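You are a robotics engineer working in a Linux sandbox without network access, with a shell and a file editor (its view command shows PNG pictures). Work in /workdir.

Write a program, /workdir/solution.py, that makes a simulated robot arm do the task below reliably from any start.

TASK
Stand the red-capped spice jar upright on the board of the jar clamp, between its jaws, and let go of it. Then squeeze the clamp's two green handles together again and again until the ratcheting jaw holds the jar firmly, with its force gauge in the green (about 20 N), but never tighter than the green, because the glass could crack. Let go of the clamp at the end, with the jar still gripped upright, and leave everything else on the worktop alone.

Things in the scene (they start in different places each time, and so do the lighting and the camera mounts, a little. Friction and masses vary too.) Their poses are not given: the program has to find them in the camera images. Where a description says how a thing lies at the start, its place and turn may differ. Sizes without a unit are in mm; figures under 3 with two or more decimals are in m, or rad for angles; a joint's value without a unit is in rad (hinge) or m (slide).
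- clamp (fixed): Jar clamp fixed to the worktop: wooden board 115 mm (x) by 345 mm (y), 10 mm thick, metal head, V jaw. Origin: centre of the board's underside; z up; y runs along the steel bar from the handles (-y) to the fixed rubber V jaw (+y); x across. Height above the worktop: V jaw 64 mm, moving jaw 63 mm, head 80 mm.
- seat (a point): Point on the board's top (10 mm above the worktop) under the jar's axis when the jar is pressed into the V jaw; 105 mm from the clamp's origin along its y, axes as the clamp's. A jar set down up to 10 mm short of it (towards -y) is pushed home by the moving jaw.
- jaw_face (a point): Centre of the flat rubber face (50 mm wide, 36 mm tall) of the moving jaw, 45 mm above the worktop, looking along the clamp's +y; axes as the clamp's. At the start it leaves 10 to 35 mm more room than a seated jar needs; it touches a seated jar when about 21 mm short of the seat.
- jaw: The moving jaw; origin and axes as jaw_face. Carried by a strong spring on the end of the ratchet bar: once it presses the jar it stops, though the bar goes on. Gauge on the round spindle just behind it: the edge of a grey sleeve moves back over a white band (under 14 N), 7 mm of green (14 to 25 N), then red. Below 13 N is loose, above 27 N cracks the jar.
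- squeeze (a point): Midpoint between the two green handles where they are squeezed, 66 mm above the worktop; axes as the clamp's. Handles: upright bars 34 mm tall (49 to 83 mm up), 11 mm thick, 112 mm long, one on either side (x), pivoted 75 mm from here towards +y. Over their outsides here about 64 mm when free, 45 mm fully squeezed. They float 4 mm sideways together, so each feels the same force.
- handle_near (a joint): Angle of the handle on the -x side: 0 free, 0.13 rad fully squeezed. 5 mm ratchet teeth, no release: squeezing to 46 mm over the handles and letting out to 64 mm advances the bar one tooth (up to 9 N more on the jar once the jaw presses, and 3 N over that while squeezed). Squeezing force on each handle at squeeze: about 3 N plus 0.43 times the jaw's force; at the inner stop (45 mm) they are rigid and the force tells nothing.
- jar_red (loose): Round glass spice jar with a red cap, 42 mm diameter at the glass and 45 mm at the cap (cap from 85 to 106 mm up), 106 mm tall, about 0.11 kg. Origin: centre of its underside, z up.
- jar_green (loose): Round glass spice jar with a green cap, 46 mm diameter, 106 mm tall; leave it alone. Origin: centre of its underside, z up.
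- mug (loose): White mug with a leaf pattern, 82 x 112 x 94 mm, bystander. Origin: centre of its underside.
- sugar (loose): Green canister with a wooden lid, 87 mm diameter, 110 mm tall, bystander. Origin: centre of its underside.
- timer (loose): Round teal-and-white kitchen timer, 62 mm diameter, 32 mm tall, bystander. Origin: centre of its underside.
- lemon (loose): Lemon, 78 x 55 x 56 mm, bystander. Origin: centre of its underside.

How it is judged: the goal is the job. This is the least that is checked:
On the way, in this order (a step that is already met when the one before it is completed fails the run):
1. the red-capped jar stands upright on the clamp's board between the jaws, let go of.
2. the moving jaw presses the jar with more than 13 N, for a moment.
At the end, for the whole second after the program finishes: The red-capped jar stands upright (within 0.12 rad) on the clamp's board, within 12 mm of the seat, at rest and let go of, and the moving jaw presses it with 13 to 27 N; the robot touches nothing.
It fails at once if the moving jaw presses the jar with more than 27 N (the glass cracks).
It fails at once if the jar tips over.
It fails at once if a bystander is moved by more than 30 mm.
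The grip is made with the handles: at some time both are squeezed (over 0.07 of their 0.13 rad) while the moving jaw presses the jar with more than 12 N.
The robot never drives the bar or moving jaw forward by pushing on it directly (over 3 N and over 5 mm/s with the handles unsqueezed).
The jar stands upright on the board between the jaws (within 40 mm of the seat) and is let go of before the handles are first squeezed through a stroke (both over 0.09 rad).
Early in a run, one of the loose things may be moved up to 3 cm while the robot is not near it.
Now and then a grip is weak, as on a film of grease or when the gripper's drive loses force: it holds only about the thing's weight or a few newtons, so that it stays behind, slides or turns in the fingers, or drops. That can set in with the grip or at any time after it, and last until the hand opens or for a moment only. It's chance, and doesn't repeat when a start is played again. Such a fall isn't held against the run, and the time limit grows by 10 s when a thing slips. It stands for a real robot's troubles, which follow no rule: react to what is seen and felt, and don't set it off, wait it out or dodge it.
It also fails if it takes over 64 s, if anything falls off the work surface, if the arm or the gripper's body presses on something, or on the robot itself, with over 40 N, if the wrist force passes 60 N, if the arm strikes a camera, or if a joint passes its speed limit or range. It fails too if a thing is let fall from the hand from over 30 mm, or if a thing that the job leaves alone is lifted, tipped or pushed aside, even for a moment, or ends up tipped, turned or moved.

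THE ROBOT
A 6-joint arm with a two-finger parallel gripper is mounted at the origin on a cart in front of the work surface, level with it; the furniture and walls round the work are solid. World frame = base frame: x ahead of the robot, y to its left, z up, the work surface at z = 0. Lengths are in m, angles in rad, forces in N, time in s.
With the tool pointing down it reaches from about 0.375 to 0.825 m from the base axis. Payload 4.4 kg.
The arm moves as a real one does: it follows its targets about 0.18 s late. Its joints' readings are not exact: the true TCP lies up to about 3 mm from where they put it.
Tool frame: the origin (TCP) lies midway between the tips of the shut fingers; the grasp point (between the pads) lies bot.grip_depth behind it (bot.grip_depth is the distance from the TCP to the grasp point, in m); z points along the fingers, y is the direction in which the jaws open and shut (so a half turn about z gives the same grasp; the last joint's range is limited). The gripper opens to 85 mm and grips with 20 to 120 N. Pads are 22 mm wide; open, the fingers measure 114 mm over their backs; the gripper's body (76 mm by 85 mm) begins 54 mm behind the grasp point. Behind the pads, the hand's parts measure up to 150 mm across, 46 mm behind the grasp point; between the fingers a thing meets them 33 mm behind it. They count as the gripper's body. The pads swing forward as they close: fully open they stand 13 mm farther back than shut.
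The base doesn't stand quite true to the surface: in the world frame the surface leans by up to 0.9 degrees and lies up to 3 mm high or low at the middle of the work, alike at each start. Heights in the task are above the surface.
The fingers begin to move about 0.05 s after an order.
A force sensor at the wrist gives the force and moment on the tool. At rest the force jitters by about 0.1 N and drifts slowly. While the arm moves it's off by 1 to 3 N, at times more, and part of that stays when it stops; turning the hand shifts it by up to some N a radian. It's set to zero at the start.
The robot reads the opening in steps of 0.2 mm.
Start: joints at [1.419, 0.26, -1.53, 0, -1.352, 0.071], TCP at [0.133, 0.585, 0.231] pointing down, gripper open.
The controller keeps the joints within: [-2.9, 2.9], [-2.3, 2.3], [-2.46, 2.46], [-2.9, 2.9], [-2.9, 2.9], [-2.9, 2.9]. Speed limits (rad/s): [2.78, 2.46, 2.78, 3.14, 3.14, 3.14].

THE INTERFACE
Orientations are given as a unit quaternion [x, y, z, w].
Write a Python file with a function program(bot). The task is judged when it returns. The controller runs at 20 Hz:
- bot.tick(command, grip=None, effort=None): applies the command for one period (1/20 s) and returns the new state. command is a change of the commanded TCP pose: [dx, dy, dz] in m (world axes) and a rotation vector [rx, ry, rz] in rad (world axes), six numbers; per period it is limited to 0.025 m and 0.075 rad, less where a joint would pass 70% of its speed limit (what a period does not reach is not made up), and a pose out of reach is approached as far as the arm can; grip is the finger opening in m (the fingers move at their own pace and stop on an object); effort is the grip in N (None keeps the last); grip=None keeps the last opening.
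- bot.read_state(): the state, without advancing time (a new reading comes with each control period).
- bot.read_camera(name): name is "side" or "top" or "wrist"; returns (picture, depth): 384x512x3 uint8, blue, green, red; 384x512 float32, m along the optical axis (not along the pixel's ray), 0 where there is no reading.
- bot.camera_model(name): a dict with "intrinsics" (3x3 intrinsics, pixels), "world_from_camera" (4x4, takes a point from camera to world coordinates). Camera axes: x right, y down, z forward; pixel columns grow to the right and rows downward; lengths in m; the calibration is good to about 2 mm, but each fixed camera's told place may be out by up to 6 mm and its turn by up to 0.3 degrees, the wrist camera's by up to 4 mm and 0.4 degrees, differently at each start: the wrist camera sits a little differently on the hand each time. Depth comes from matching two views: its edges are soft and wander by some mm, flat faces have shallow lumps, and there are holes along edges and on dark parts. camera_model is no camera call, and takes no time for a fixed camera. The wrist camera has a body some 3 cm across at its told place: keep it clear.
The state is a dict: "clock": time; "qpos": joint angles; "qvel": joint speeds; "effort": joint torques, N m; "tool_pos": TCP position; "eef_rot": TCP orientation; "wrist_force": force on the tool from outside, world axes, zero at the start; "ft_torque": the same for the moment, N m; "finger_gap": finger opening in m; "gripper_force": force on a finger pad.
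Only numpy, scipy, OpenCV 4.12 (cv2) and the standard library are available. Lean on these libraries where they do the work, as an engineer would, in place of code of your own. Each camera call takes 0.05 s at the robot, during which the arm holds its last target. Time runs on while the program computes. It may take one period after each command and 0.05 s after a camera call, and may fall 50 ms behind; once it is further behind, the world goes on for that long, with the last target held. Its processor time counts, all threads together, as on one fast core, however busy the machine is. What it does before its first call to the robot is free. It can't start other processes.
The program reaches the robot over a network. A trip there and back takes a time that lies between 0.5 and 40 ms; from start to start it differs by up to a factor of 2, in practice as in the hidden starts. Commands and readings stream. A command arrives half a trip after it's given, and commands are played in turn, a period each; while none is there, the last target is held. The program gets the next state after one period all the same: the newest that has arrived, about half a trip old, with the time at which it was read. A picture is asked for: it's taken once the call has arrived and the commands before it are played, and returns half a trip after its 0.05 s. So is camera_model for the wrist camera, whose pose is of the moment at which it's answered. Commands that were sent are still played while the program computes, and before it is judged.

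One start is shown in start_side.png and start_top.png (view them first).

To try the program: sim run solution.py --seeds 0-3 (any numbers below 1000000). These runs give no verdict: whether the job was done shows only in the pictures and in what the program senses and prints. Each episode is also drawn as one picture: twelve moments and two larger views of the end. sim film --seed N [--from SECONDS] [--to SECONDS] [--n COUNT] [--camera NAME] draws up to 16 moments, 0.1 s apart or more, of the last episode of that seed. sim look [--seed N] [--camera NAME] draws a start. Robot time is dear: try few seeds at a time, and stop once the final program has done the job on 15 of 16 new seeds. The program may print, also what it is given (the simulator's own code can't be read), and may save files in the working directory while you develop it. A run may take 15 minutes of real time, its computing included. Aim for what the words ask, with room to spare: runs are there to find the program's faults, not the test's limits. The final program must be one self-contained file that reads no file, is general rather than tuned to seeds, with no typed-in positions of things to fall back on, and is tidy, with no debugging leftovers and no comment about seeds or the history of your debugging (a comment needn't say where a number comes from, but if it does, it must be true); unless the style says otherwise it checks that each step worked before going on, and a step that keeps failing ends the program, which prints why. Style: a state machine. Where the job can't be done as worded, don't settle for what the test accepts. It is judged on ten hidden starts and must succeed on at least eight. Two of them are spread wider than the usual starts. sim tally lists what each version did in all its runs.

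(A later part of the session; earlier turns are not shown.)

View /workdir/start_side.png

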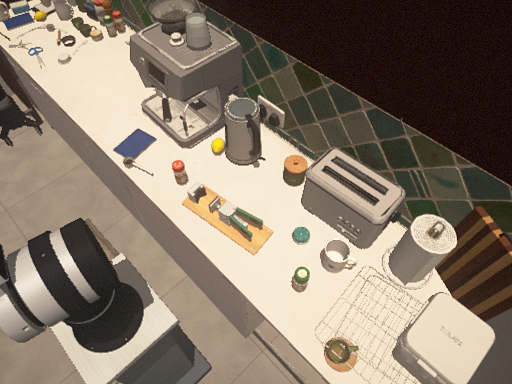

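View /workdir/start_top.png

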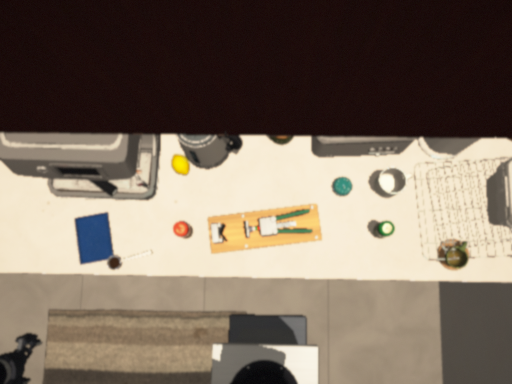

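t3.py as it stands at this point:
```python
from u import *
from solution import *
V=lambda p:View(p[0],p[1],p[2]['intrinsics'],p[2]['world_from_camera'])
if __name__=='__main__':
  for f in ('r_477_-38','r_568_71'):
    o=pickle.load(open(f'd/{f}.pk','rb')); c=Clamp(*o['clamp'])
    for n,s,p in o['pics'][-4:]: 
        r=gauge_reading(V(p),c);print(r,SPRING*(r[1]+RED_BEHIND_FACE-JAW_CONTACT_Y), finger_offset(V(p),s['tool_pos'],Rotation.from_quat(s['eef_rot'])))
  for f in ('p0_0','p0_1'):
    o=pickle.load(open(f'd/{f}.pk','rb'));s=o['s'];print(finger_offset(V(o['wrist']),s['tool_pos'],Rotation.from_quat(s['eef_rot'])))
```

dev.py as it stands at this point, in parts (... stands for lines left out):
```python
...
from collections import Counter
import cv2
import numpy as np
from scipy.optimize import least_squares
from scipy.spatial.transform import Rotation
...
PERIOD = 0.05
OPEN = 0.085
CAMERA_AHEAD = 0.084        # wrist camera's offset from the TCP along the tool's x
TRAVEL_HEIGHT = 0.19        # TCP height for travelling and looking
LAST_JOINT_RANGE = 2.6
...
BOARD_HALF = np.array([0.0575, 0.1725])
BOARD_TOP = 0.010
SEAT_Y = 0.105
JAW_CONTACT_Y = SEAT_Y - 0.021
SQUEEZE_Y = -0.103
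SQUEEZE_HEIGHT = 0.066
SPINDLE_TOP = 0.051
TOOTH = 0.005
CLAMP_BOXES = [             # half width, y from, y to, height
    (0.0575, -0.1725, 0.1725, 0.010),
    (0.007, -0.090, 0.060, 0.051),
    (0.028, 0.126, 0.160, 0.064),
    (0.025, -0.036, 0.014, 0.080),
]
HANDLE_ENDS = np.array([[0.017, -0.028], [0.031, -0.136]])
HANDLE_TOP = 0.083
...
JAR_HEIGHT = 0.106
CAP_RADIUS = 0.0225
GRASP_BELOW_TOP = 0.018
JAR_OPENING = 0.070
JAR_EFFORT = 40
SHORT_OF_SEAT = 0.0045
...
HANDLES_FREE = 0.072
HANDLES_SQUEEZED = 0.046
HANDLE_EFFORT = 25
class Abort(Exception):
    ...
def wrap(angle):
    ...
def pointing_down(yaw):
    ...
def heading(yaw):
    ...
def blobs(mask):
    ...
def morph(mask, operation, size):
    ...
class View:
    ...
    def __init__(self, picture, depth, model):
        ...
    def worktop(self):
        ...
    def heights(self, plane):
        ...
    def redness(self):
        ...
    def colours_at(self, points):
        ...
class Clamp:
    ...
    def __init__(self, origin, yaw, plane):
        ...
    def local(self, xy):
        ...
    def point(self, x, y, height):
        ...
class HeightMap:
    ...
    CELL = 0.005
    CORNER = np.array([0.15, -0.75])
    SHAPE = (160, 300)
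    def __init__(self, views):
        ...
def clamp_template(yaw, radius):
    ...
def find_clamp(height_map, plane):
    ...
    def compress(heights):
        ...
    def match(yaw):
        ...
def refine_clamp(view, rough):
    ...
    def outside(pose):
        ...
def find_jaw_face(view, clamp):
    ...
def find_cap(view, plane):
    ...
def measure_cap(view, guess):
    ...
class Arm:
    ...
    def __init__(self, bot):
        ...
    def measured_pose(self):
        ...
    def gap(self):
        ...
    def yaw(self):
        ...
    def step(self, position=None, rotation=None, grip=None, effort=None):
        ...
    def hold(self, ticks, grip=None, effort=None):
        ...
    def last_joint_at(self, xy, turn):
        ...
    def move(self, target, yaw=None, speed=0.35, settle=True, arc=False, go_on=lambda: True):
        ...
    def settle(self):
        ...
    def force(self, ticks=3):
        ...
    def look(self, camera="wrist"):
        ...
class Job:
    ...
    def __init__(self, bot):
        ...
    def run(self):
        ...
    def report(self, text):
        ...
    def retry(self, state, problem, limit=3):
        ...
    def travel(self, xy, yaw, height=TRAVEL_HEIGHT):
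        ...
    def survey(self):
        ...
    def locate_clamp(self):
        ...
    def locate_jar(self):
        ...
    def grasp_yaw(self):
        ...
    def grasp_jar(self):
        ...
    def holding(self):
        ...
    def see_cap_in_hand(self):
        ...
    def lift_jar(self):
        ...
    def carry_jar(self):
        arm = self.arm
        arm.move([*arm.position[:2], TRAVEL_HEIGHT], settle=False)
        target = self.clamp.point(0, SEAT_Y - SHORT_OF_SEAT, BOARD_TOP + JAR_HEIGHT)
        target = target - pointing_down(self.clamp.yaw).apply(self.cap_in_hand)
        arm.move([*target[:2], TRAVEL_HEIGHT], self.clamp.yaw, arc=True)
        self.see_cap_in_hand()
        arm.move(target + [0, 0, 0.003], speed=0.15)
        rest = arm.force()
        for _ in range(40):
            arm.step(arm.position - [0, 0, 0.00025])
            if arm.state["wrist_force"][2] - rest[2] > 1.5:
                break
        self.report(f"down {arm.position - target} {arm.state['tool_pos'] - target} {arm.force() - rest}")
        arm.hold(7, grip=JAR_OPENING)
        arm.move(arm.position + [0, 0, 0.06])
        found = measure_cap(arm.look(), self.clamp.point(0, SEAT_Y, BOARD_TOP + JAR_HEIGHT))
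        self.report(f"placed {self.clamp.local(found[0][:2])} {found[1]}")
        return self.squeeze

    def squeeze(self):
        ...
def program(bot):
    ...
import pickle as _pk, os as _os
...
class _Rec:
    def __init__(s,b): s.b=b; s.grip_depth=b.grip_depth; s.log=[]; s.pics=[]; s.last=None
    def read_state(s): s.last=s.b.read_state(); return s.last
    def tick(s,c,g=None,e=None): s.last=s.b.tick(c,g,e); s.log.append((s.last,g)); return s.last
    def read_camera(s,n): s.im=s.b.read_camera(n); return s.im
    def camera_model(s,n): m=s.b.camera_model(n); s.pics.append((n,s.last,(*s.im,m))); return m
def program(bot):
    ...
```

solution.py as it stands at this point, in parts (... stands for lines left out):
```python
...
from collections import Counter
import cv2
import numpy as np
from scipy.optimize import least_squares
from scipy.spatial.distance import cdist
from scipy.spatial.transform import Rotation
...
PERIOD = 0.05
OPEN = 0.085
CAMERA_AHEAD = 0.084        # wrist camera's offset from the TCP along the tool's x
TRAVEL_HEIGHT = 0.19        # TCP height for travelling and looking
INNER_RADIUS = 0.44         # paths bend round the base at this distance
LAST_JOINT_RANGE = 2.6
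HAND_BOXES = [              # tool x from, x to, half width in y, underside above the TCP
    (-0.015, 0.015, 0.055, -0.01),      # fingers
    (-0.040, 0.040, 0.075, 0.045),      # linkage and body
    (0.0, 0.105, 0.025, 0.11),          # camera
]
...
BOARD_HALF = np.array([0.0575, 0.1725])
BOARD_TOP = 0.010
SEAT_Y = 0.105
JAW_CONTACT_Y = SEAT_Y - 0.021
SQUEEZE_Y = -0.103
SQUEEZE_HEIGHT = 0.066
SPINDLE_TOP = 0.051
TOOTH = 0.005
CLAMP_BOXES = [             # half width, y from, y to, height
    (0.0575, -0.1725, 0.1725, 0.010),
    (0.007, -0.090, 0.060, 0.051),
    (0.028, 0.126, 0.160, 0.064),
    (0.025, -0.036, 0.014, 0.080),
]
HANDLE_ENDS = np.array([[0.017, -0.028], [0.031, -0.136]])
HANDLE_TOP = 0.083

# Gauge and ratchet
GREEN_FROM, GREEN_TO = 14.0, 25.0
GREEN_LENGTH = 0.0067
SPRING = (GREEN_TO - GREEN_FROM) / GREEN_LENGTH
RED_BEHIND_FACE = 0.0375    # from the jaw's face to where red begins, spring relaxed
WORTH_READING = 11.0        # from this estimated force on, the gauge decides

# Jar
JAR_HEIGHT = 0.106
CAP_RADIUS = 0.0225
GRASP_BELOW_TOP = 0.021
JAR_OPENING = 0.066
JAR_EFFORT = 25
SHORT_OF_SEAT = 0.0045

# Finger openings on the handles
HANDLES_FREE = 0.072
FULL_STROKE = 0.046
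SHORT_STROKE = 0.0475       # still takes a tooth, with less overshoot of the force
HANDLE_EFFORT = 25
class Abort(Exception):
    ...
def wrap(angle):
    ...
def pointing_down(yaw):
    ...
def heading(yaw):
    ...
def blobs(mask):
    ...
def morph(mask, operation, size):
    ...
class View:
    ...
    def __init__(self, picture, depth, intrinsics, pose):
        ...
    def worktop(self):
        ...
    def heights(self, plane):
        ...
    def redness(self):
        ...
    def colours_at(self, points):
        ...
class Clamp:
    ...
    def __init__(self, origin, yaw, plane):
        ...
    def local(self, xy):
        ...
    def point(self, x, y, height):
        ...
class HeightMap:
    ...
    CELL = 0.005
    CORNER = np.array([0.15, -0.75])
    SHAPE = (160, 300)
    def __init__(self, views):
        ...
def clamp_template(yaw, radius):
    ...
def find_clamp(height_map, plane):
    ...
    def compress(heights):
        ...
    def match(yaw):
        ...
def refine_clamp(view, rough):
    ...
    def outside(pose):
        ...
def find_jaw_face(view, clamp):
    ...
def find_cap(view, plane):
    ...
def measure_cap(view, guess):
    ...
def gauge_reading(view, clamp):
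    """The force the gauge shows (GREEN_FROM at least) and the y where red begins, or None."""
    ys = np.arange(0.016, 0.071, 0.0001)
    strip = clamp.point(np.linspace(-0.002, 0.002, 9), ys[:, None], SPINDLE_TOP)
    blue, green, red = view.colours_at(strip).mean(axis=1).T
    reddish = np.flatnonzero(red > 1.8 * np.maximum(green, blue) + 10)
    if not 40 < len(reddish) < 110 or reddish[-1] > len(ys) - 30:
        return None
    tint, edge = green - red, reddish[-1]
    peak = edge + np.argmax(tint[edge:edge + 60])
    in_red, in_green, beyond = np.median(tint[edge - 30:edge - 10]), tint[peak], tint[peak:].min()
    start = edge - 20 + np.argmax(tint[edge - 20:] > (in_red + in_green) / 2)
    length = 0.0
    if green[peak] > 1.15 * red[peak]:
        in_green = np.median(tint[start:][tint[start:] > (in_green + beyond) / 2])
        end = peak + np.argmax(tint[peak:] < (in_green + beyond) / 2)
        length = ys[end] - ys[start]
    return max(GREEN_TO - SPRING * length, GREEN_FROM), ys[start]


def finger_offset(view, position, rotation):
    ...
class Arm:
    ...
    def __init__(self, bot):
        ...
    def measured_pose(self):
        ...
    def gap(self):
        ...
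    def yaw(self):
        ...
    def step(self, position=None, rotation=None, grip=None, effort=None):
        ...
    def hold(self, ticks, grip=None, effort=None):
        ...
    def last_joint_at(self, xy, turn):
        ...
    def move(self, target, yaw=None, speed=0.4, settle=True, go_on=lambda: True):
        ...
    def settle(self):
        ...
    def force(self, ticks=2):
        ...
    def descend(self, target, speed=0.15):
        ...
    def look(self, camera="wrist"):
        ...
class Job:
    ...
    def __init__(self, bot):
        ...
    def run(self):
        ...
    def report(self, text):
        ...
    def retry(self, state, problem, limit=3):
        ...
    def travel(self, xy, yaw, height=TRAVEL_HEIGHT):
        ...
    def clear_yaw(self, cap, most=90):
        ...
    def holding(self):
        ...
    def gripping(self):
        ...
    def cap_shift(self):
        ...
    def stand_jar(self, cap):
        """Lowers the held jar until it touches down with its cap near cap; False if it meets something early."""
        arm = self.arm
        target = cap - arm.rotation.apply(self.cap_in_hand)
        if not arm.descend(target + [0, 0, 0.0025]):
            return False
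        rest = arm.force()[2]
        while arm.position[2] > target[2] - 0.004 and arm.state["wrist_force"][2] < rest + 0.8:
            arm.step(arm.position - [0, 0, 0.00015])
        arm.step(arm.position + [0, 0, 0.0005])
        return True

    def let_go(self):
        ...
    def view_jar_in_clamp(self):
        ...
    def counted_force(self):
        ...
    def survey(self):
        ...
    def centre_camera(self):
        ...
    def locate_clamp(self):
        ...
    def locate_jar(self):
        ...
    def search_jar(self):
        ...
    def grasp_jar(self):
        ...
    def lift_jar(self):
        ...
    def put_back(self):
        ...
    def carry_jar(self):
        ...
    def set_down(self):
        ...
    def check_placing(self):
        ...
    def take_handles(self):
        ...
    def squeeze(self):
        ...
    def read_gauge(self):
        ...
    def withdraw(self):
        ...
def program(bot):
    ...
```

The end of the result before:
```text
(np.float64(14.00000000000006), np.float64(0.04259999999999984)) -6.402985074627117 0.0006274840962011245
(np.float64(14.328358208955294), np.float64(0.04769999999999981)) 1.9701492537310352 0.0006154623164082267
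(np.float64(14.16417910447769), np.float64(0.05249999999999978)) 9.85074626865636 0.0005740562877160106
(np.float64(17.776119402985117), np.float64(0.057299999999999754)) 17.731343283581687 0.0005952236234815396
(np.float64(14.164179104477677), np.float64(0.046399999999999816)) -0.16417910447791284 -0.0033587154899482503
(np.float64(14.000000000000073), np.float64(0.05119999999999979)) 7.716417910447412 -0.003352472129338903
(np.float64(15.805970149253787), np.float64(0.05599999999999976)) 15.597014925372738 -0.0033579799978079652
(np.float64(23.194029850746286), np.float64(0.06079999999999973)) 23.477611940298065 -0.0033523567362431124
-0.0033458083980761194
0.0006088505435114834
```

```bash
cd /workdir; sed -i 's/GREEN_LENGTH = 0.0067/GREEN_LENGTH = 0.0066/' solution.py; cat solution.py rec.py > dev.py; sim run dev.py --seeds 23-25; sim run dev.py --seeds 28
```

```text
seed 23: ran (34.83 s, 0.17 s of it while the program computed)
  peaks (forces smoothed over 0.04 s; joint_speed as a share of its limit): {'wrist_N': 25.17, 'joint_speed': 0.31}
  printed:
    [ 2.6 s] clamp at [0.496 0.131], turned 1.34, 19.3 mm of room
    [ 4.9 s] jar at [ 0.509 -0.314  0.112]
    [16.8 s] jar stands [ 0.1 -3.9] mm from the seat
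    [21.1 s] stroke 1: to 46.0 mm, jaw force felt 0.0 N, by tooth count 0.0 N
    [22.1 s] stroke 2: to 46.0 mm, jaw force felt 0.0 N, by tooth count 0.0 N
    [23.2 s] stroke 3: to 46.0 mm, jaw force felt 0.0 N, by tooth count 0.0 N
    [24.2 s] stroke 4: to 46.2 mm, jaw force felt 4.2 N, by tooth count 1.2 N
    [25.3 s] stroke 5: to 46.2 mm, jaw force felt 11.6 N, by tooth count 9.6 N
    [27.0 s] gauge shows 14.2 N, the bar's place gives 10.0 N
    [29.9 s] stroke 6: to 46.2 mm, jaw force felt 19.2 N, by tooth count 18.3 N
    [31.6 s] gauge shows 17.7 N, the bar's place gives 17.8 N
    [33.4 s] done: the jar is clamped 1.3 mm from the seat
    d/r_496_131.pk
seed 24: ran (34.56 s, 0.17 s of it while the program computed)
  peaks (forces smoothed over 0.04 s; joint_speed as a share of its limit): {'wrist_N': 24.19, 'joint_speed': 0.35}
  printed:
    [ 3.3 s] clamp at [ 0.447 -0.069], turned 1.58, 19.3 mm of room
    [ 5.1 s] jar at [0.398 0.337 0.102]
    [16.8 s] jar stands [-1.1 -4.8] mm from the seat
    [21.0 s] stroke 1: to 46.0 mm, jaw force felt 0.0 N, by tooth count 0.0 N
    [22.1 s] stroke 2: to 46.0 mm, jaw force felt 0.0 N, by tooth count 0.0 N
    [23.1 s] stroke 3: to 46.0 mm, jaw force felt 0.0 N, by tooth count 0.0 N
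    [24.1 s] stroke 4: to 46.2 mm, jaw force felt 3.5 N, by tooth count 1.1 N
    [25.2 s] stroke 5: to 46.2 mm, jaw force felt 11.1 N, by tooth count 9.5 N
    [26.9 s] gauge shows 14.0 N or less, the bar's place gives 6.5 N
    [29.8 s] stroke 6: to 46.2 mm, jaw force felt 19.1 N, by tooth count 14.8 N
    [31.5 s] gauge shows 15.7 N, the bar's place gives 14.5 N
    [33.2 s] done: the jar is clamped 1.7 mm from the seat
    d/r_447_-69.pk
seed 25: ran (30.07 s, 0.18 s of it while the program computed)
  peaks (forces smoothed over 0.04 s; joint_speed as a share of its limit): {'wrist_N': 38.52, 'joint_speed': 0.4}
  printed:
    [ 2.8 s] clamp at [0.523 0.092], turned 1.84, 19.9 mm of room
    [ 4.9 s] jar at [ 0.487 -0.294  0.108]
    [16.7 s] jar stands [-0.3 -3.5] mm from the seat
    [19.9 s] stroke 1: to 46.0 mm, jaw force felt 0.0 N, by tooth count 0.0 N
    [21.0 s] stroke 2: to 46.0 mm, jaw force felt 0.0 N, by tooth count 0.0 N
    [22.0 s] stroke 3: to 46.0 mm, jaw force felt 0.0 N, by tooth count 0.0 N
    [23.1 s] stroke 4: to 46.2 mm, jaw force felt 3.5 N, by tooth count 0.1 N
    [24.1 s] stroke 5: to 46.2 mm, jaw force felt 11.0 N, by tooth count 8.4 N
    [25.2 s] stroke 6: to 46.2 mm, jaw force felt 18.5 N, by tooth count 16.8 N
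    [27.0 s] gauge shows 16.7 N, the bar's place gives 17.2 N
    [28.7 s] done: the jar is clamped 1.9 mm from the seat
    d/r_522_91.pk
seed 23 drawn, picture: /workdir/pics/film_10_23.png
seed 24 drawn, picture: /workdir/pics/film_10_24.png
seed 25 drawn, picture: /workdir/pics/film_10_25.png
3 run
seed 28: ran (36.56 s, 0.17 s of it while the program computed)
  peaks (forces smoothed over 0.04 s; joint_speed as a share of its limit): {'wrist_N': 21.49, 'joint_speed': 0.33}
  printed:
    [ 3.0 s] clamp at [0.543 0.01 ], turned 1.30, 32.7 mm of room
    [ 4.8 s] jar at [ 0.581 -0.25   0.107]
    [15.7 s] jar stands [-0.2 -3.7] mm from the seat
    [19.9 s] stroke 1: to 46.0 mm, jaw force felt 0.0 N, by tooth count 0.0 N
    [20.9 s] stroke 2: to 46.0 mm, jaw force felt 0.0 N, by tooth count 0.0 N
    [22.0 s] stroke 3: to 46.0 mm, jaw force felt 0.0 N, by tooth count 0.0 N
    [23.1 s] stroke 4: to 46.0 mm, jaw force felt 0.0 N, by tooth count 0.0 N
    [24.1 s] stroke 5: to 46.0 mm, jaw force felt 0.0 N, by tooth count 0.0 N
    [25.1 s] stroke 6: to 46.0 mm, jaw force felt 0.0 N, by tooth count 0.0 N
    [26.2 s] stroke 7: to 46.2 mm, jaw force felt 7.6 N, by tooth count 3.8 N
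    [27.2 s] stroke 8: to 46.2 mm, jaw force felt 15.5 N, by tooth count 12.1 N
    [28.9 s] gauge shows 14.0 N or less, the bar's place gives 11.2 N
    [31.8 s] stroke 9: to 47.8 mm, jaw force felt 17.4 N, by tooth count 19.5 N
    [33.5 s] gauge shows 20.3 N, the bar's place gives 19.5 N
    [35.1 s] done: the jar is clamped 0.1 mm from the seat
    d/r_542_10.pk
seed 28 drawn, picture: /workdir/pics/film_11_28.png
1 run
```

```bash
cd /workdir; cat > t4.py <<'E'
from t3 import *
import sys
rows=[]
for f in sys.argv[1:]:
    o=pickle.load(open(f'd/{f}.pk','rb')); c=Clamp(*o['clamp']); print(f,c.plane)
    r=[]
    for n,s,p in [o['pics'][3]]+o['pics'][-3:-1]:
        v=V(p); x,y=np.meshgrid(np.arange(-.01,.01,.0001),np.arange(.09,.02,-.0001))
        r.append(np.clip(v.colours_at(c.point(x,y,SPINDLE_TOP))*1.5,0,255).astype(np.uint8))
        L=c.local(v.xy);h=v.heights(c.plane);k=(abs(L[...,0])<.002)&(abs(L[...,1]-.04)<.01)&v.valid
        hd=(abs(L[...,0])<.015)&(abs(h-.08)<.003)
        print(gauge_reading(v,c),np.median(h[k]),'head front',np.percentile(L[hd][:,1],99),'cam',c.local(v.pose[:2,3]))
    rows.append(np.hstack(r))
    F=np.array([np.r_[s['clock'],s['wrist_force']] for s,g in o['log']]);N=np.linalg.norm(F[:,1:],axis=1)
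    print([(int(t),round(N[(F[:,0]>=t)&(F[:,0]<t+1)].max())) for t in range(1,int(F[-1,0])) if N[(F[:,0]>=t)&(F[:,0]<t+1)].max()>5])
cv2.imwrite('m.png',np.vstack([np.hstack(rows[:2]),np.hstack(rows[2:4])]))
E
python3 t4.py r_496_131 r_447_-69 r_522_91 r_542_10
```

View /workdir/m.png

View /workdir/pics/film_11_28.png

```text
r_496_131 [ 0.0072 -0.01    0.0005]
(np.float64(14.666666666666735), np.float64(0.02769999999999993)) 0.051720802892310354 head front 0.01184081108049199 cam [-0.0143  0.1625]
(np.float64(14.166666666666737), np.float64(0.05249999999999978)) 0.05173488657382211 head front 0.010964235908703884 cam [-0.0094  0.0547]
(np.float64(17.66666666666671), np.float64(0.05719999999999975)) 0.05208003570541019 head front 0.01092653979878029 cam [-0.0093  0.0544]
[(7, 6), (15, 12), (20, 7), (21, 7), (22, 7), (23, 9), (24, 14), (25, 19), (29, 25)]
r_447_-69 [ 0.0027 -0.0038 -0.0031]
(np.float64(14.333333333333398), np.float64(0.028199999999999927)) 0.051199065774041715 head front 0.011107600644474434 cam [-0.0213  0.1689]
(np.float64(14.000000000000066), np.float64(0.05039999999999979)) 0.05181695959670456 head front 0.010585493065018495 cam [-0.0089  0.0547]
(np.float64(16.000000000000053), np.float64(0.05519999999999976)) 0.052118015752841 head front 0.010796330582020444 cam [-0.0087  0.0545]
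[(7, 5), (20, 7), (21, 7), (22, 7), (23, 12), (24, 13), (25, 18), (29, 25)]
r_522_91 [ 0.0002 -0.0047 -0.0015]
(14.0, np.float64(0.027299999999999932)) 0.051289939023348316 head front 0.011376265159450104 cam [-0.0081  0.1644]
None 0.05108297861293813 head front 0.12303401863061889 cam [-0.0093  0.1851]
(np.float64(17.00000000000005), np.float64(0.05679999999999975)) 0.0534616799376548 head front 0.011265732840546938 cam [-0.0091  0.0549]
[(7, 11), (8, 11), (15, 40), (19, 8), (20, 8), (21, 8), (22, 13), (23, 18), (24, 22), (25, 24)]
r_542_10 [ 0.0089 -0.0007 -0.0072]
None 0.055805307166299056 head front 0.010968681722963163 cam [-0.0141  0.1683]
(np.float64(14.000000000000066), np.float64(0.053199999999999775)) 0.053221435193371656 head front 0.010468696335522094 cam [-0.0093  0.0549]
(np.float64(20.33333333333336), np.float64(0.05809999999999975)) 0.053551369859603196 head front 0.010178446403072252 cam [-0.0092  0.0547]
[(14, 22), (19, 7), (20, 8), (21, 7), (22, 7), (23, 7), (24, 7), (25, 10), (26, 15), (27, 21), (31, 22)]
```

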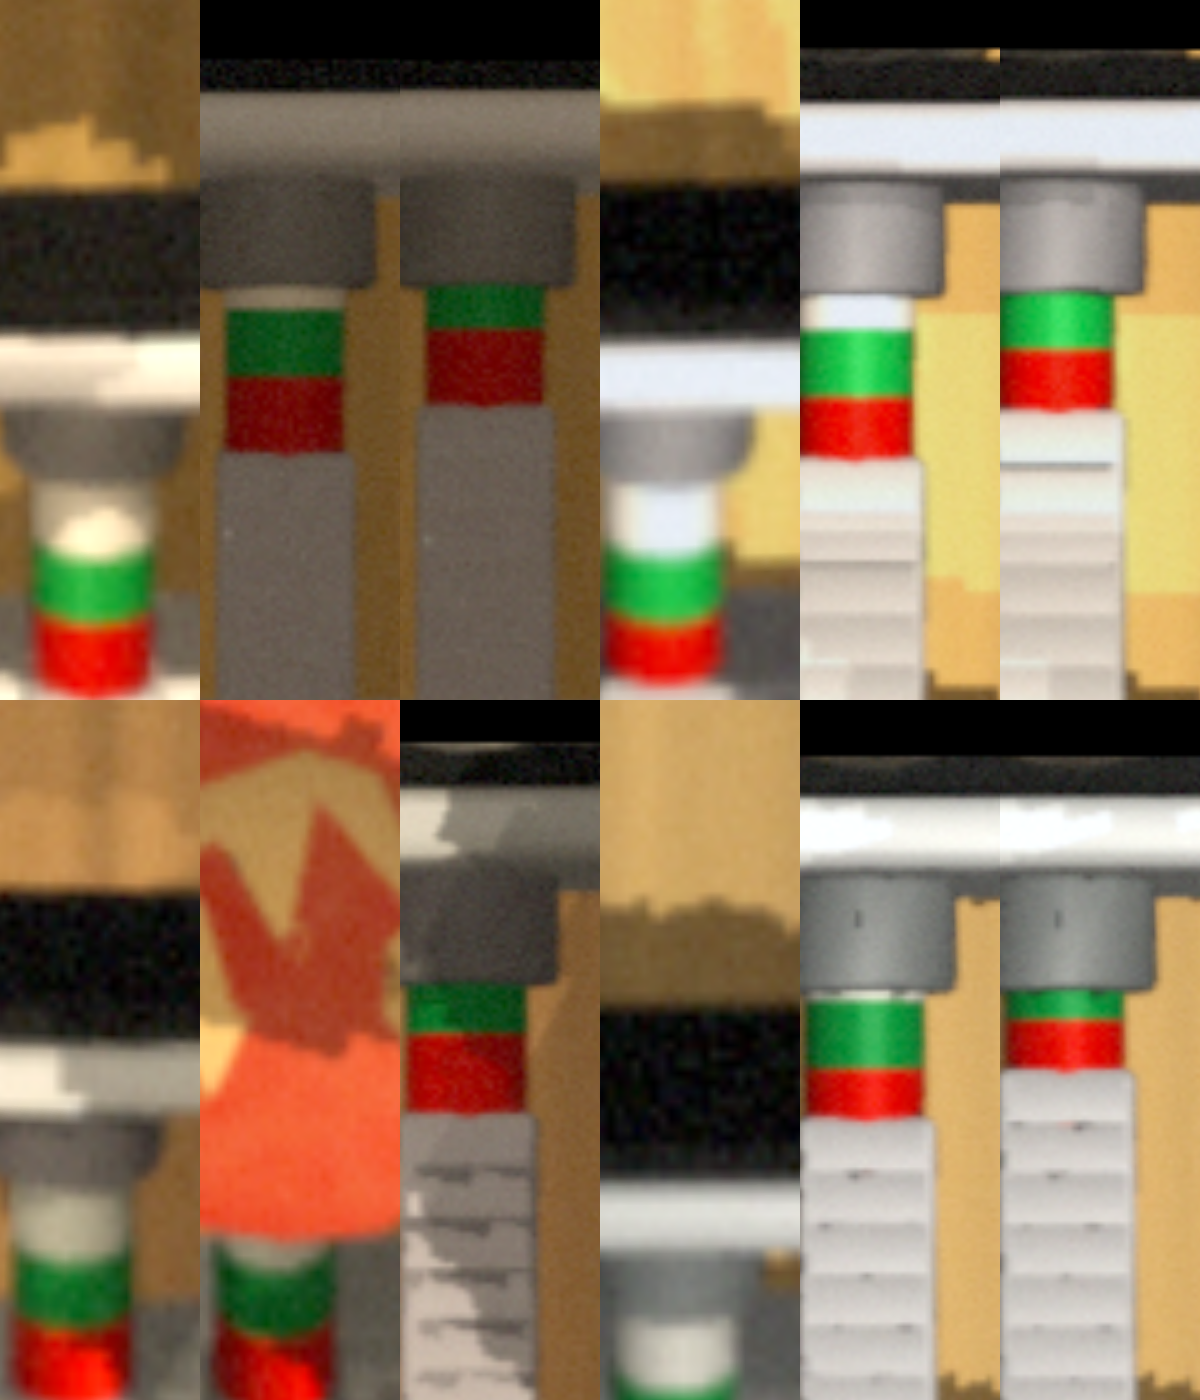

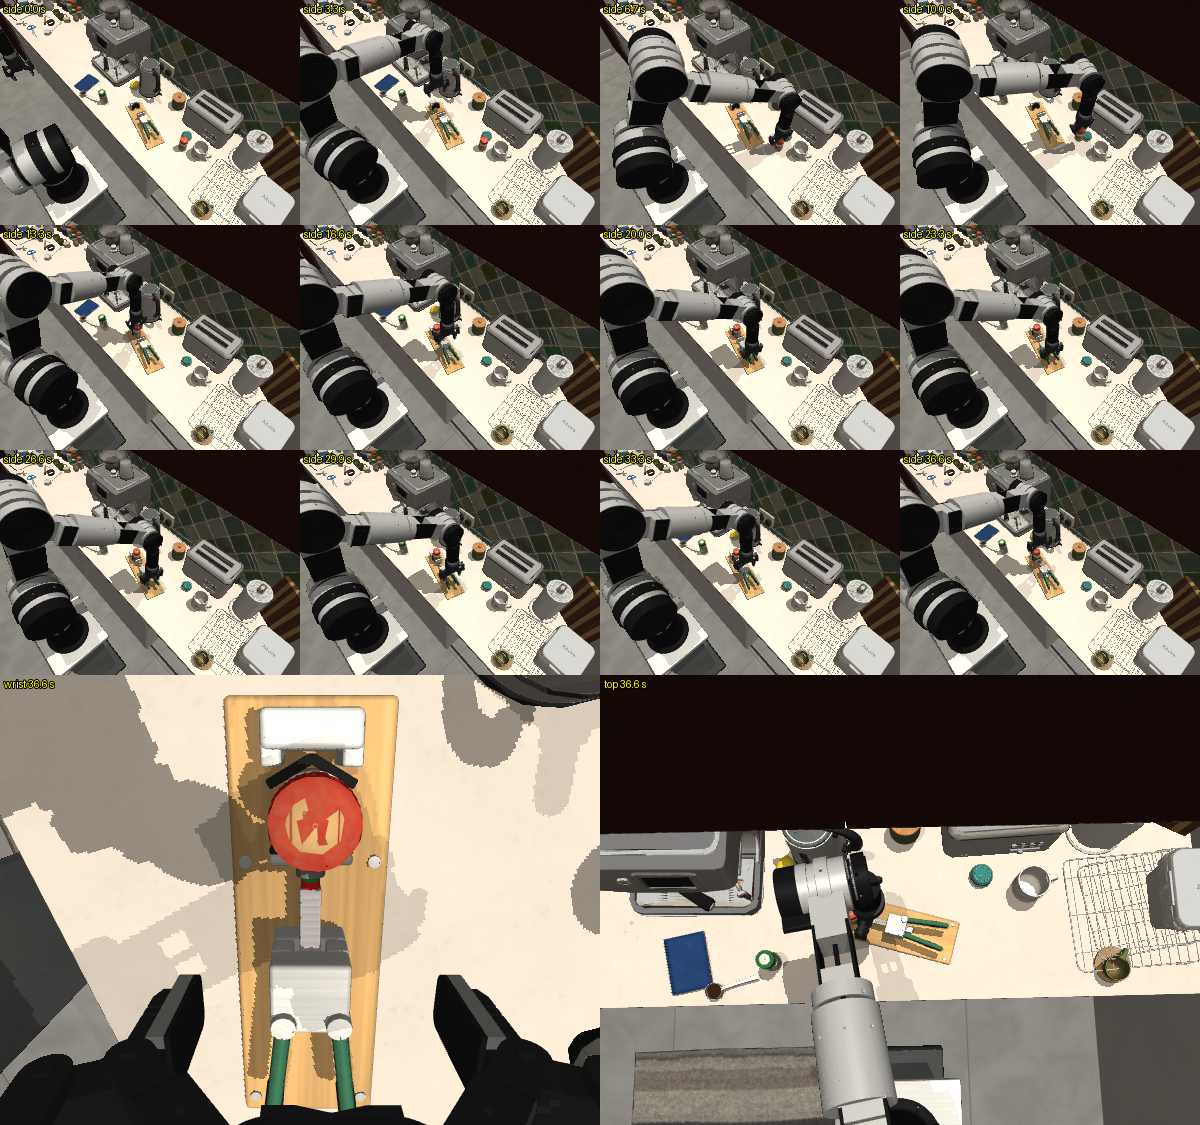

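```bash
cd /workdir; python3 - <<'E'
from t3 import *
for f,a,b in (('r_522_91',13.6,15.7),('r_542_10',13.6,14.7)):
    o=pickle.load(open(f'd/{f}.pk','rb'));c=Clamp(*o['clamp']);print(c.point(0,.1,.116))
    for s,g in o['log']:
        if a<s['clock']<b: print(round(s['clock'],2),s['tool_pos'],s['wrist_force'],round(s['gripper_force'],1))
E
```

```text
[0.4957 0.1878 0.1138]
13.61 [0.4949 0.188  0.1072] [-0.3547  0.065  -0.9719] 25.6
13.66 [0.4949 0.1881 0.1008] [-0.1861 -0.0677 -0.8628] 25.6
13.71 [0.4951 0.1881 0.0951] [-0.4254  0.3122 -1.1101] 25.6
13.76 [0.4952 0.1882 0.0901] [-0.1286 -0.0909 -1.2223] 25.6
13.81 [0.4952 0.1882 0.0859] [-0.364  -0.3737 -1.0287] 25.6
13.86 [0.4951 0.1881 0.0825] [-0.3833  0.0709 -1.4948] 25.6
13.91 [0.495  0.1881 0.08  ] [-0.3643 -0.171  -1.51  ] 25.6
13.96 [0.495  0.1881 0.0786] [-0.2642 -0.008  -1.3634] 25.6
14.01 [0.4952 0.1882 0.0781] [-0.3297  0.0411 -1.2534] 25.6
14.06 [0.4955 0.1885 0.078 ] [-0.2406  0.0015 -1.0654] 25.6
14.11 [0.4956 0.1888 0.078 ] [-0.4453  0.1553 -1.0004] 25.6
14.16 [0.4957 0.1889 0.078 ] [-0.214   0.1717 -0.9235] 25.6
14.21 [0.4957 0.1889 0.078 ] [-0.2583  0.247  -0.9973] 25.6
14.26 [0.4958 0.1889 0.078 ] [-0.1393  0.3042 -0.9189] 25.6
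14.31 [0.4958 0.189  0.078 ] [-0.2952  0.3274 -0.9215] 25.6
14.36 [0.4958 0.189  0.078 ] [-0.2022  0.2643 -0.9596] 25.6
14.41 [0.4959 0.189  0.078 ] [-0.368   0.1875 -0.971 ] 25.6
14.46 [0.496 0.189 0.078] [-0.2739  0.2135 -0.9603] 25.6
14.51 [0.4961 0.1891 0.078 ] [-0.263   0.0945 -0.8517] 25.6
14.56 [0.4961 0.1891 0.078 ] [-0.3585  0.2286 -0.8311] 25.6
14.61 [0.4962 0.1892 0.078 ] [-0.3459  0.1333 -0.9222] 25.6
14.66 [0.4963 0.1892 0.078 ] [-0.2412  0.1883 -0.8779] 25.6
14.71 [0.4962 0.1891 0.0778] [-0.2553  0.0801 -0.8438] 25.6
14.76 [0.4959 0.189  0.0775] [-0.3752  0.2401 -1.1976] 25.6
14.81 [0.4956 0.1889 0.0772] [-0.2707  0.2232 -1.373 ] 25.6
14.86 [0.4956 0.1889 0.0771] [-0.2024  0.1545 -1.1022] 25.6
14.91 [0.4957 0.1889 0.0771] [-0.1779  0.2403 -0.8863] 25.6
14.96 [0.4958 0.1889 0.0771] [-0.178   0.3105 -0.7442] 25.6
15.01 [0.4959 0.189  0.0771] [-0.0673  0.3139 -0.7999] 25.6
15.06 [0.4959 0.189  0.077 ] [-0.0564  0.2088 -0.8278] 25.6
15.11 [0.4959 0.189  0.0767] [-0.1508  0.1997 -0.9397] 25.6
15.16 [0.4958 0.189  0.0763] [-0.0169  0.2789 -0.8855] 25.6
15.21 [0.4958 0.1889 0.076 ] [-2.8969  1.1606 24.0482] 27.4
15.26 [0.4957 0.1889 0.0759] [-3.734   1.6259 40.0696] 28.5
15.31 [0.4957 0.1889 0.0759] [-3.6878  1.7044 39.9716] 28.5
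15.36 [0.4955 0.1888 0.0756] [-1.9611 -0.6286 -1.9721] 0.0
15.41 [0.4955 0.1888 0.0756] [-0.5526 -0.3534 -0.232 ] 0.0
15.46 [0.4955 0.1888 0.0755] [-0.3106 -0.0345  0.1055] 0.0
15.51 [0.4954 0.1888 0.0754] [-0.137  -0.0048  0.3838] 0.0
15.56 [0.4954 0.1888 0.0753] [-0.0975 -0.0117  0.2414] 0.0
15.61 [0.4954 0.1888 0.0753] [-0.1067 -0.0145  0.2839] 0.0
15.66 [0.4954 0.1888 0.0753] [-0.2476  0.0818  0.2536] 0.0
[0.5701 0.1067 0.1138]
13.65 [0.5705 0.1085 0.0769] [-0.059  -0.1851 -0.8009] 25.6
13.7 [0.5705 0.1086 0.0769] [-0.1281 -0.0227 -0.7713] 25.6
13.75 [0.5706 0.1086 0.0769] [-0.1048 -0.062  -0.7272] 25.6
13.8 [0.5707 0.1086 0.0769] [-0.0063 -0.2383 -0.572 ] 25.6
13.85 [0.5708 0.1086 0.0769] [-0.0569 -0.2328 -0.706 ] 25.6
13.9 [0.5709 0.1087 0.0768] [ 0.0381 -0.1844 -0.5584] 25.6
13.95 [0.5709 0.1087 0.0766] [ 0.0207 -0.1767 -0.6226] 25.6
14.0 [0.5708 0.1086 0.0762] [-0.0376 -0.0719 -0.5063] 25.6
14.05 [0.5707 0.1086 0.0758] [ 0.0025 -0.1167 -0.6226] 25.6
14.1 [0.5706 0.1086 0.0754] [-0.1486 -0.2379 -0.5402] 25.6
14.15 [0.5705 0.1088 0.075 ] [-0.7377  0.2074  7.385 ] 26.1
14.2 [0.5705 0.1089 0.0749] [-1.3264 -1.2375 21.673 ] 26.8
14.25 [0.5705 0.109  0.0749] [-1.0046 -1.9687 22.1135] 26.8
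14.3 [0.5703 0.109  0.0747] [-0.9106  0.2157 -0.9968] 0.0
14.35 [0.5703 0.109  0.0747] [-0.0689 -0.0395 -0.283 ] 0.0
14.4 [0.5704 0.109  0.0748] [0.0748 0.0825 0.0505] 0.0
14.45 [0.5704 0.109  0.0748] [0.0845 0.0689 0.2569] 0.0
14.5 [0.5704 0.109  0.0748] [0.098  0.0032 0.2321] 0.0
14.55 [0.5704 0.109  0.0748] [0.1782 0.0568 0.289 ] 0.0
14.6 [0.5704 0.109  0.0748] [0.0017 0.0805 0.2458] 0.0
14.65 [0.5704 0.109  0.0748] [0.0497 0.0953 0.3581] 0.0
```

```bash
cd /workdir; python3 - <<'E'
s=open('solution.py').read()
s=s.replace("JAR_EFFORT = 25","JAR_EFFORT = 20").replace("if not 40 < len(reddish) < 110","if not 20 < len(reddish) < 110").replace("tint[edge - 30:edge - 10]","tint[edge - 20:edge - 8]")
s=s.replace("arm.step(arm.position + [0, 0, 0.0005])\n        return True","arm.step(arm.position + [0, 0, 0.0005], grip=JAR_OPENING)\n        return True")
s=s.replace('"""Lowers the held jar until it touches down with its cap near cap; False if it meets something early."""','"""Lowers the jar until it touches down with its cap near cap, and opens; False if it meets something early."""')
s=s.replace("target + [0, 0, 0.0025]","target + [0, 0, 0.003]")
open('solution.py','w').write(s)
E
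cat solution.py rec.py > dev.py; sim run dev.py --seeds 7-16 | grep -v "felt 0.0 N"
```

```text
seed 7: ran (33.71 s, 0.17 s of it while the program computed)
  peaks (forces smoothed over 0.04 s; joint_speed as a share of its limit): {'wrist_N': 25.15, 'joint_speed': 0.32}
  printed:
    [ 2.7 s] clamp at [0.52  0.115], turned 1.42, 24.5 mm of room
    [ 5.2 s] jar at [ 0.422 -0.399  0.109]
    [17.6 s] jar stands [-0.  -4.4] mm from the seat
    [25.9 s] stroke 5: to 46.2 mm, jaw force felt 2.7 N, by tooth count 0.8 N
    [27.0 s] stroke 6: to 46.2 mm, jaw force felt 10.1 N, by tooth count 9.1 N
    [28.0 s] stroke 7: to 46.2 mm, jaw force felt 18.4 N, by tooth count 17.5 N
    [29.7 s] gauge shows 17.3 N, the bar's place gives 18.0 N
    [32.3 s] done: the jar is clamped 2.0 mm from the seat
    d/r_520_115.pk
seed 8: ran (28.4 s, 0.23 s of it while the program computed)
  peaks (forces smoothed over 0.04 s; joint_speed as a share of its limit): {'wrist_N': 21.44, 'joint_speed': 0.39}
  printed:
    [ 3.0 s] clamp at [ 0.493 -0.016], turned 1.75, 16.8 mm of room
    [ 4.5 s] jar at [0.566 0.208 0.105]
    [15.2 s] jar stands [ 0.5 -5.2] mm from the seat
    [21.5 s] stroke 3: to 46.2 mm, jaw force felt 1.9 N, by tooth count 0.0 N
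    [22.5 s] stroke 4: to 46.2 mm, jaw force felt 9.0 N, by tooth count 5.4 N
    [23.6 s] stroke 5: to 46.2 mm, jaw force felt 16.4 N, by tooth count 13.7 N
    [25.3 s] gauge shows 14.8 N, the bar's place gives 14.2 N
    [27.0 s] done: the jar is clamped 1.4 mm from the seat
    d/r_492_-15.pk
seed 9: ran (35.19 s, 0.18 s of it while the program computed)
  peaks (forces smoothed over 0.04 s; joint_speed as a share of its limit): {'wrist_N': 23.69, 'joint_speed': 0.36}
  printed:
    [ 3.3 s] clamp at [ 0.592 -0.052], turned 1.74, 14.7 mm of room
    [ 4.8 s] jar at [0.505 0.255 0.105]
    [16.6 s] jar stands [ 0.9 -5.3] mm from the seat
    [23.0 s] stroke 3: to 46.2 mm, jaw force felt 6.4 N, by tooth count 0.5 N
    [24.1 s] stroke 4: to 46.2 mm, jaw force felt 13.9 N, by tooth count 8.8 N
    [25.8 s] gauge shows 14.0 N or less, the bar's place gives 8.7 N
    [29.3 s] stroke 5: to 46.2 mm, jaw force felt 20.4 N, by tooth count 17.0 N
    [32.2 s] gauge shows 19.3 N, the bar's place gives 16.8 N
    [33.8 s] done: the jar is clamped 0.7 mm from the seat
    d/r_591_-51.pk
seed 10: ran (29.89 s, 0.23 s of it while the program computed)
  peaks (forces smoothed over 0.04 s; joint_speed as a share of its limit): {'wrist_N': 36.19, 'joint_speed': 0.34}
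  printed:
    [ 3.1 s] clamp at [ 0.54  -0.017], turned 1.51, 19.9 mm of room
    [ 4.7 s] jar at [0.401 0.3   0.102]
    [15.6 s] jar stands [-0.2 -3.7] mm from the seat
    [23.0 s] stroke 4: to 46.2 mm, jaw force felt 2.5 N, by tooth count 0.1 N
    [24.1 s] stroke 5: to 46.2 mm, jaw force felt 9.8 N, by tooth count 8.5 N
    [25.1 s] stroke 6: to 46.2 mm, jaw force felt 16.8 N, by tooth count 16.8 N
    [26.9 s] gauge shows 16.7 N, the bar's place gives 17.0 N
    [28.4 s] done: the jar is clamped 0.9 mm from the seat
    d/r_539_-16.pk
seed 11: ran (37.51 s, 0.17 s of it while the program computed)
  peaks (forces smoothed over 0.04 s; joint_speed as a share of its limit): {'wrist_N': 28.32, 'joint_speed': 0.34}
  printed:
    [ 2.7 s] clamp at [0.488 0.099], turned 1.29, 29.4 mm of room
    [ 5.2 s] jar at [ 0.413 -0.371  0.107]
    [17.5 s] jar stands [-0.6 -5.2] mm from the seat
    [26.9 s] stroke 6: to 46.2 mm, jaw force felt 5.3 N, by tooth count 1.0 N
    [28.0 s] stroke 7: to 46.2 mm, jaw force felt 12.4 N, by tooth count 9.3 N
    [29.7 s] gauge shows 14.2 N, the bar's place gives 9.5 N
    [32.5 s] stroke 8: to 46.4 mm, jaw force felt 20.0 N, by tooth count 17.8 N
    [34.3 s] gauge shows 19.2 N, the bar's place gives 17.5 N
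    [36.1 s] done: the jar is clamped 0.7 mm from the seat
    d/r_487_98.pk
seed 12: ran (35.58 s, 0.18 s of it while the program computed)
  peaks (forces smoothed over 0.04 s; joint_speed as a share of its limit): {'wrist_N': 27.52, 'joint_speed': 0.35}
  printed:
    [ 3.1 s] clamp at [ 0.458 -0.041], turned 1.38, 25.7 mm of room
    [ 4.8 s] jar at [ 0.428 -0.266  0.11 ]
    [15.8 s] jar stands [-0.2 -4. ] mm from the seat
    [25.2 s] stroke 6: to 46.2 mm, jaw force felt 6.0 N, by tooth count 7.2 N
    [26.2 s] stroke 7: to 46.2 mm, jaw force felt 13.9 N, by tooth count 15.6 N
    [28.0 s] gauge shows 14.0 N, the bar's place gives 12.5 N
    [30.8 s] stroke 8: to 47.8 mm, jaw force felt 17.2 N, by tooth count 20.8 N
    [32.5 s] gauge shows 19.5 N, the bar's place gives 20.5 N
    [34.2 s] done: the jar is clamped 1.9 mm from the seat
    d/r_457_-41.pk
seed 13: ran (36.28 s, 0.17 s of it while the program computed)
  peaks (forces smoothed over 0.04 s; joint_speed as a share of its limit): {'wrist_N': 25.94, 'joint_speed': 0.31}
  printed:
    [ 2.8 s] clamp at [0.518 0.086], turned 1.43, 29.1 mm of room
    [ 4.6 s] jar at [ 0.421 -0.206  0.109]
    [16.5 s] jar stands [ 0.5 -3.2] mm from the seat
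    [26.0 s] stroke 6: to 46.2 mm, jaw force felt 4.5 N, by tooth count 1.5 N
    [27.0 s] stroke 7: to 46.2 mm, jaw force felt 12.2 N, by tooth count 9.9 N
    [28.7 s] gauge shows 14.0 N, the bar's place gives 9.2 N
    [31.6 s] stroke 8: to 46.4 mm, jaw force felt 19.9 N, by tooth count 17.5 N
    [33.3 s] gauge shows 18.2 N, the bar's place gives 17.2 N
    [34.9 s] done: the jar is clamped 0.4 mm from the seat
    d/r_518_86.pk
seed 14: ran (30.86 s, 0.17 s of it while the program computed)
  peaks (forces smoothed over 0.04 s; joint_speed as a share of its limit): {'wrist_N': 26.13, 'joint_speed': 0.38}
  printed:
    [ 2.9 s] clamp at [0.571 0.039], turned 1.79, 21.1 mm of room
    [ 4.8 s] jar at [ 0.584 -0.277  0.109]
    [16.7 s] jar stands [-0.5 -4.8] mm from the seat
    [24.1 s] stroke 4: to 46.2 mm, jaw force felt 1.6 N, by tooth count 0.0 N
    [25.1 s] stroke 5: to 46.2 mm, jaw force felt 9.2 N, by tooth count 6.4 N
    [26.2 s] stroke 6: to 46.2 mm, jaw force felt 16.2 N, by tooth count 14.8 N
    [27.9 s] gauge shows 14.7 N, the bar's place gives 14.7 N
    [29.5 s] done: the jar is clamped 1.8 mm from the seat
    d/r_571_39.pk
seed 15: ran (38.23 s, 0.17 s of it while the program computed)
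  peaks (forces smoothed over 0.04 s; joint_speed as a share of its limit): {'wrist_N': 22.57, 'joint_speed': 0.33}
  printed:
    [ 2.9 s] clamp at [0.53  0.074], turned 1.30, 26.6 mm of room
    [ 5.4 s] jar at [ 0.41  -0.377  0.111]
    [18.1 s] jar stands [-0.5 -4.6] mm from the seat
    [27.6 s] stroke 6: to 46.2 mm, jaw force felt 7.7 N, by tooth count 5.7 N
    [28.6 s] stroke 7: to 46.2 mm, jaw force felt 15.5 N, by tooth count 14.1 N
    [30.4 s] gauge shows 14.0 N, the bar's place gives 15.0 N
    [33.2 s] stroke 8: to 47.8 mm, jaw force felt 17.8 N, by tooth count 23.3 N
    [35.0 s] gauge shows 21.0 N, the bar's place gives 23.8 N
    [36.8 s] done: the jar is clamped 2.8 mm from the seat
    d/r_529_73.pk
seed 16: ran (36.88 s, 0.17 s of it while the program computed)
  peaks (forces smoothed over 0.04 s; joint_speed as a share of its limit): {'wrist_N': 22.56, 'joint_speed': 0.4}
  printed:
    [ 2.9 s] clamp at [0.544 0.047], turned 1.85, 22.0 mm of room
    [ 5.1 s] jar at [ 0.587 -0.355  0.111]
    [17.5 s] jar stands [ 0.2 -5.2] mm from the seat
    [24.9 s] stroke 4: to 46.2 mm, jaw force felt 0.2 N, by tooth count 0.0 N
    [25.9 s] stroke 5: to 46.2 mm, jaw force felt 8.1 N, by tooth count 4.9 N
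    [26.9 s] stroke 6: to 46.2 mm, jaw force felt 15.0 N, by tooth count 13.3 N
    [28.6 s] gauge shows 14.0 N or less, the bar's place gives 14.2 N
    [32.2 s] stroke 7: to 47.8 mm, jaw force felt 16.8 N, by tooth count 22.5 N
    [33.9 s] gauge shows 21.7 N, the bar's place gives 22.2 N
    [35.5 s] done: the jar is clamped 1.2 mm from the seat
    d/r_543_46.pk
seed 7 drawn, picture: /workdir/pics/film_21_7.png
seed 8 drawn, picture: /workdir/pics/film_21_8.png
seed 9 drawn, picture: /workdir/pics/film_21_9.png
seed 10 drawn, picture: /workdir/pics/film_21_10.png
seed 11 drawn, picture: /workdir/pics/film_21_11.png
seed 12 drawn, picture: /workdir/pics/film_21_12.png
seed 13 drawn, picture: /workdir/pics/film_21_13.png
seed 14 drawn, picture: /workdir/pics/film_21_14.png
seed 15 drawn, picture: /workdir/pics/film_21_15.png
seed 16 drawn, picture: /workdir/pics/film_21_16.png
10 run
```

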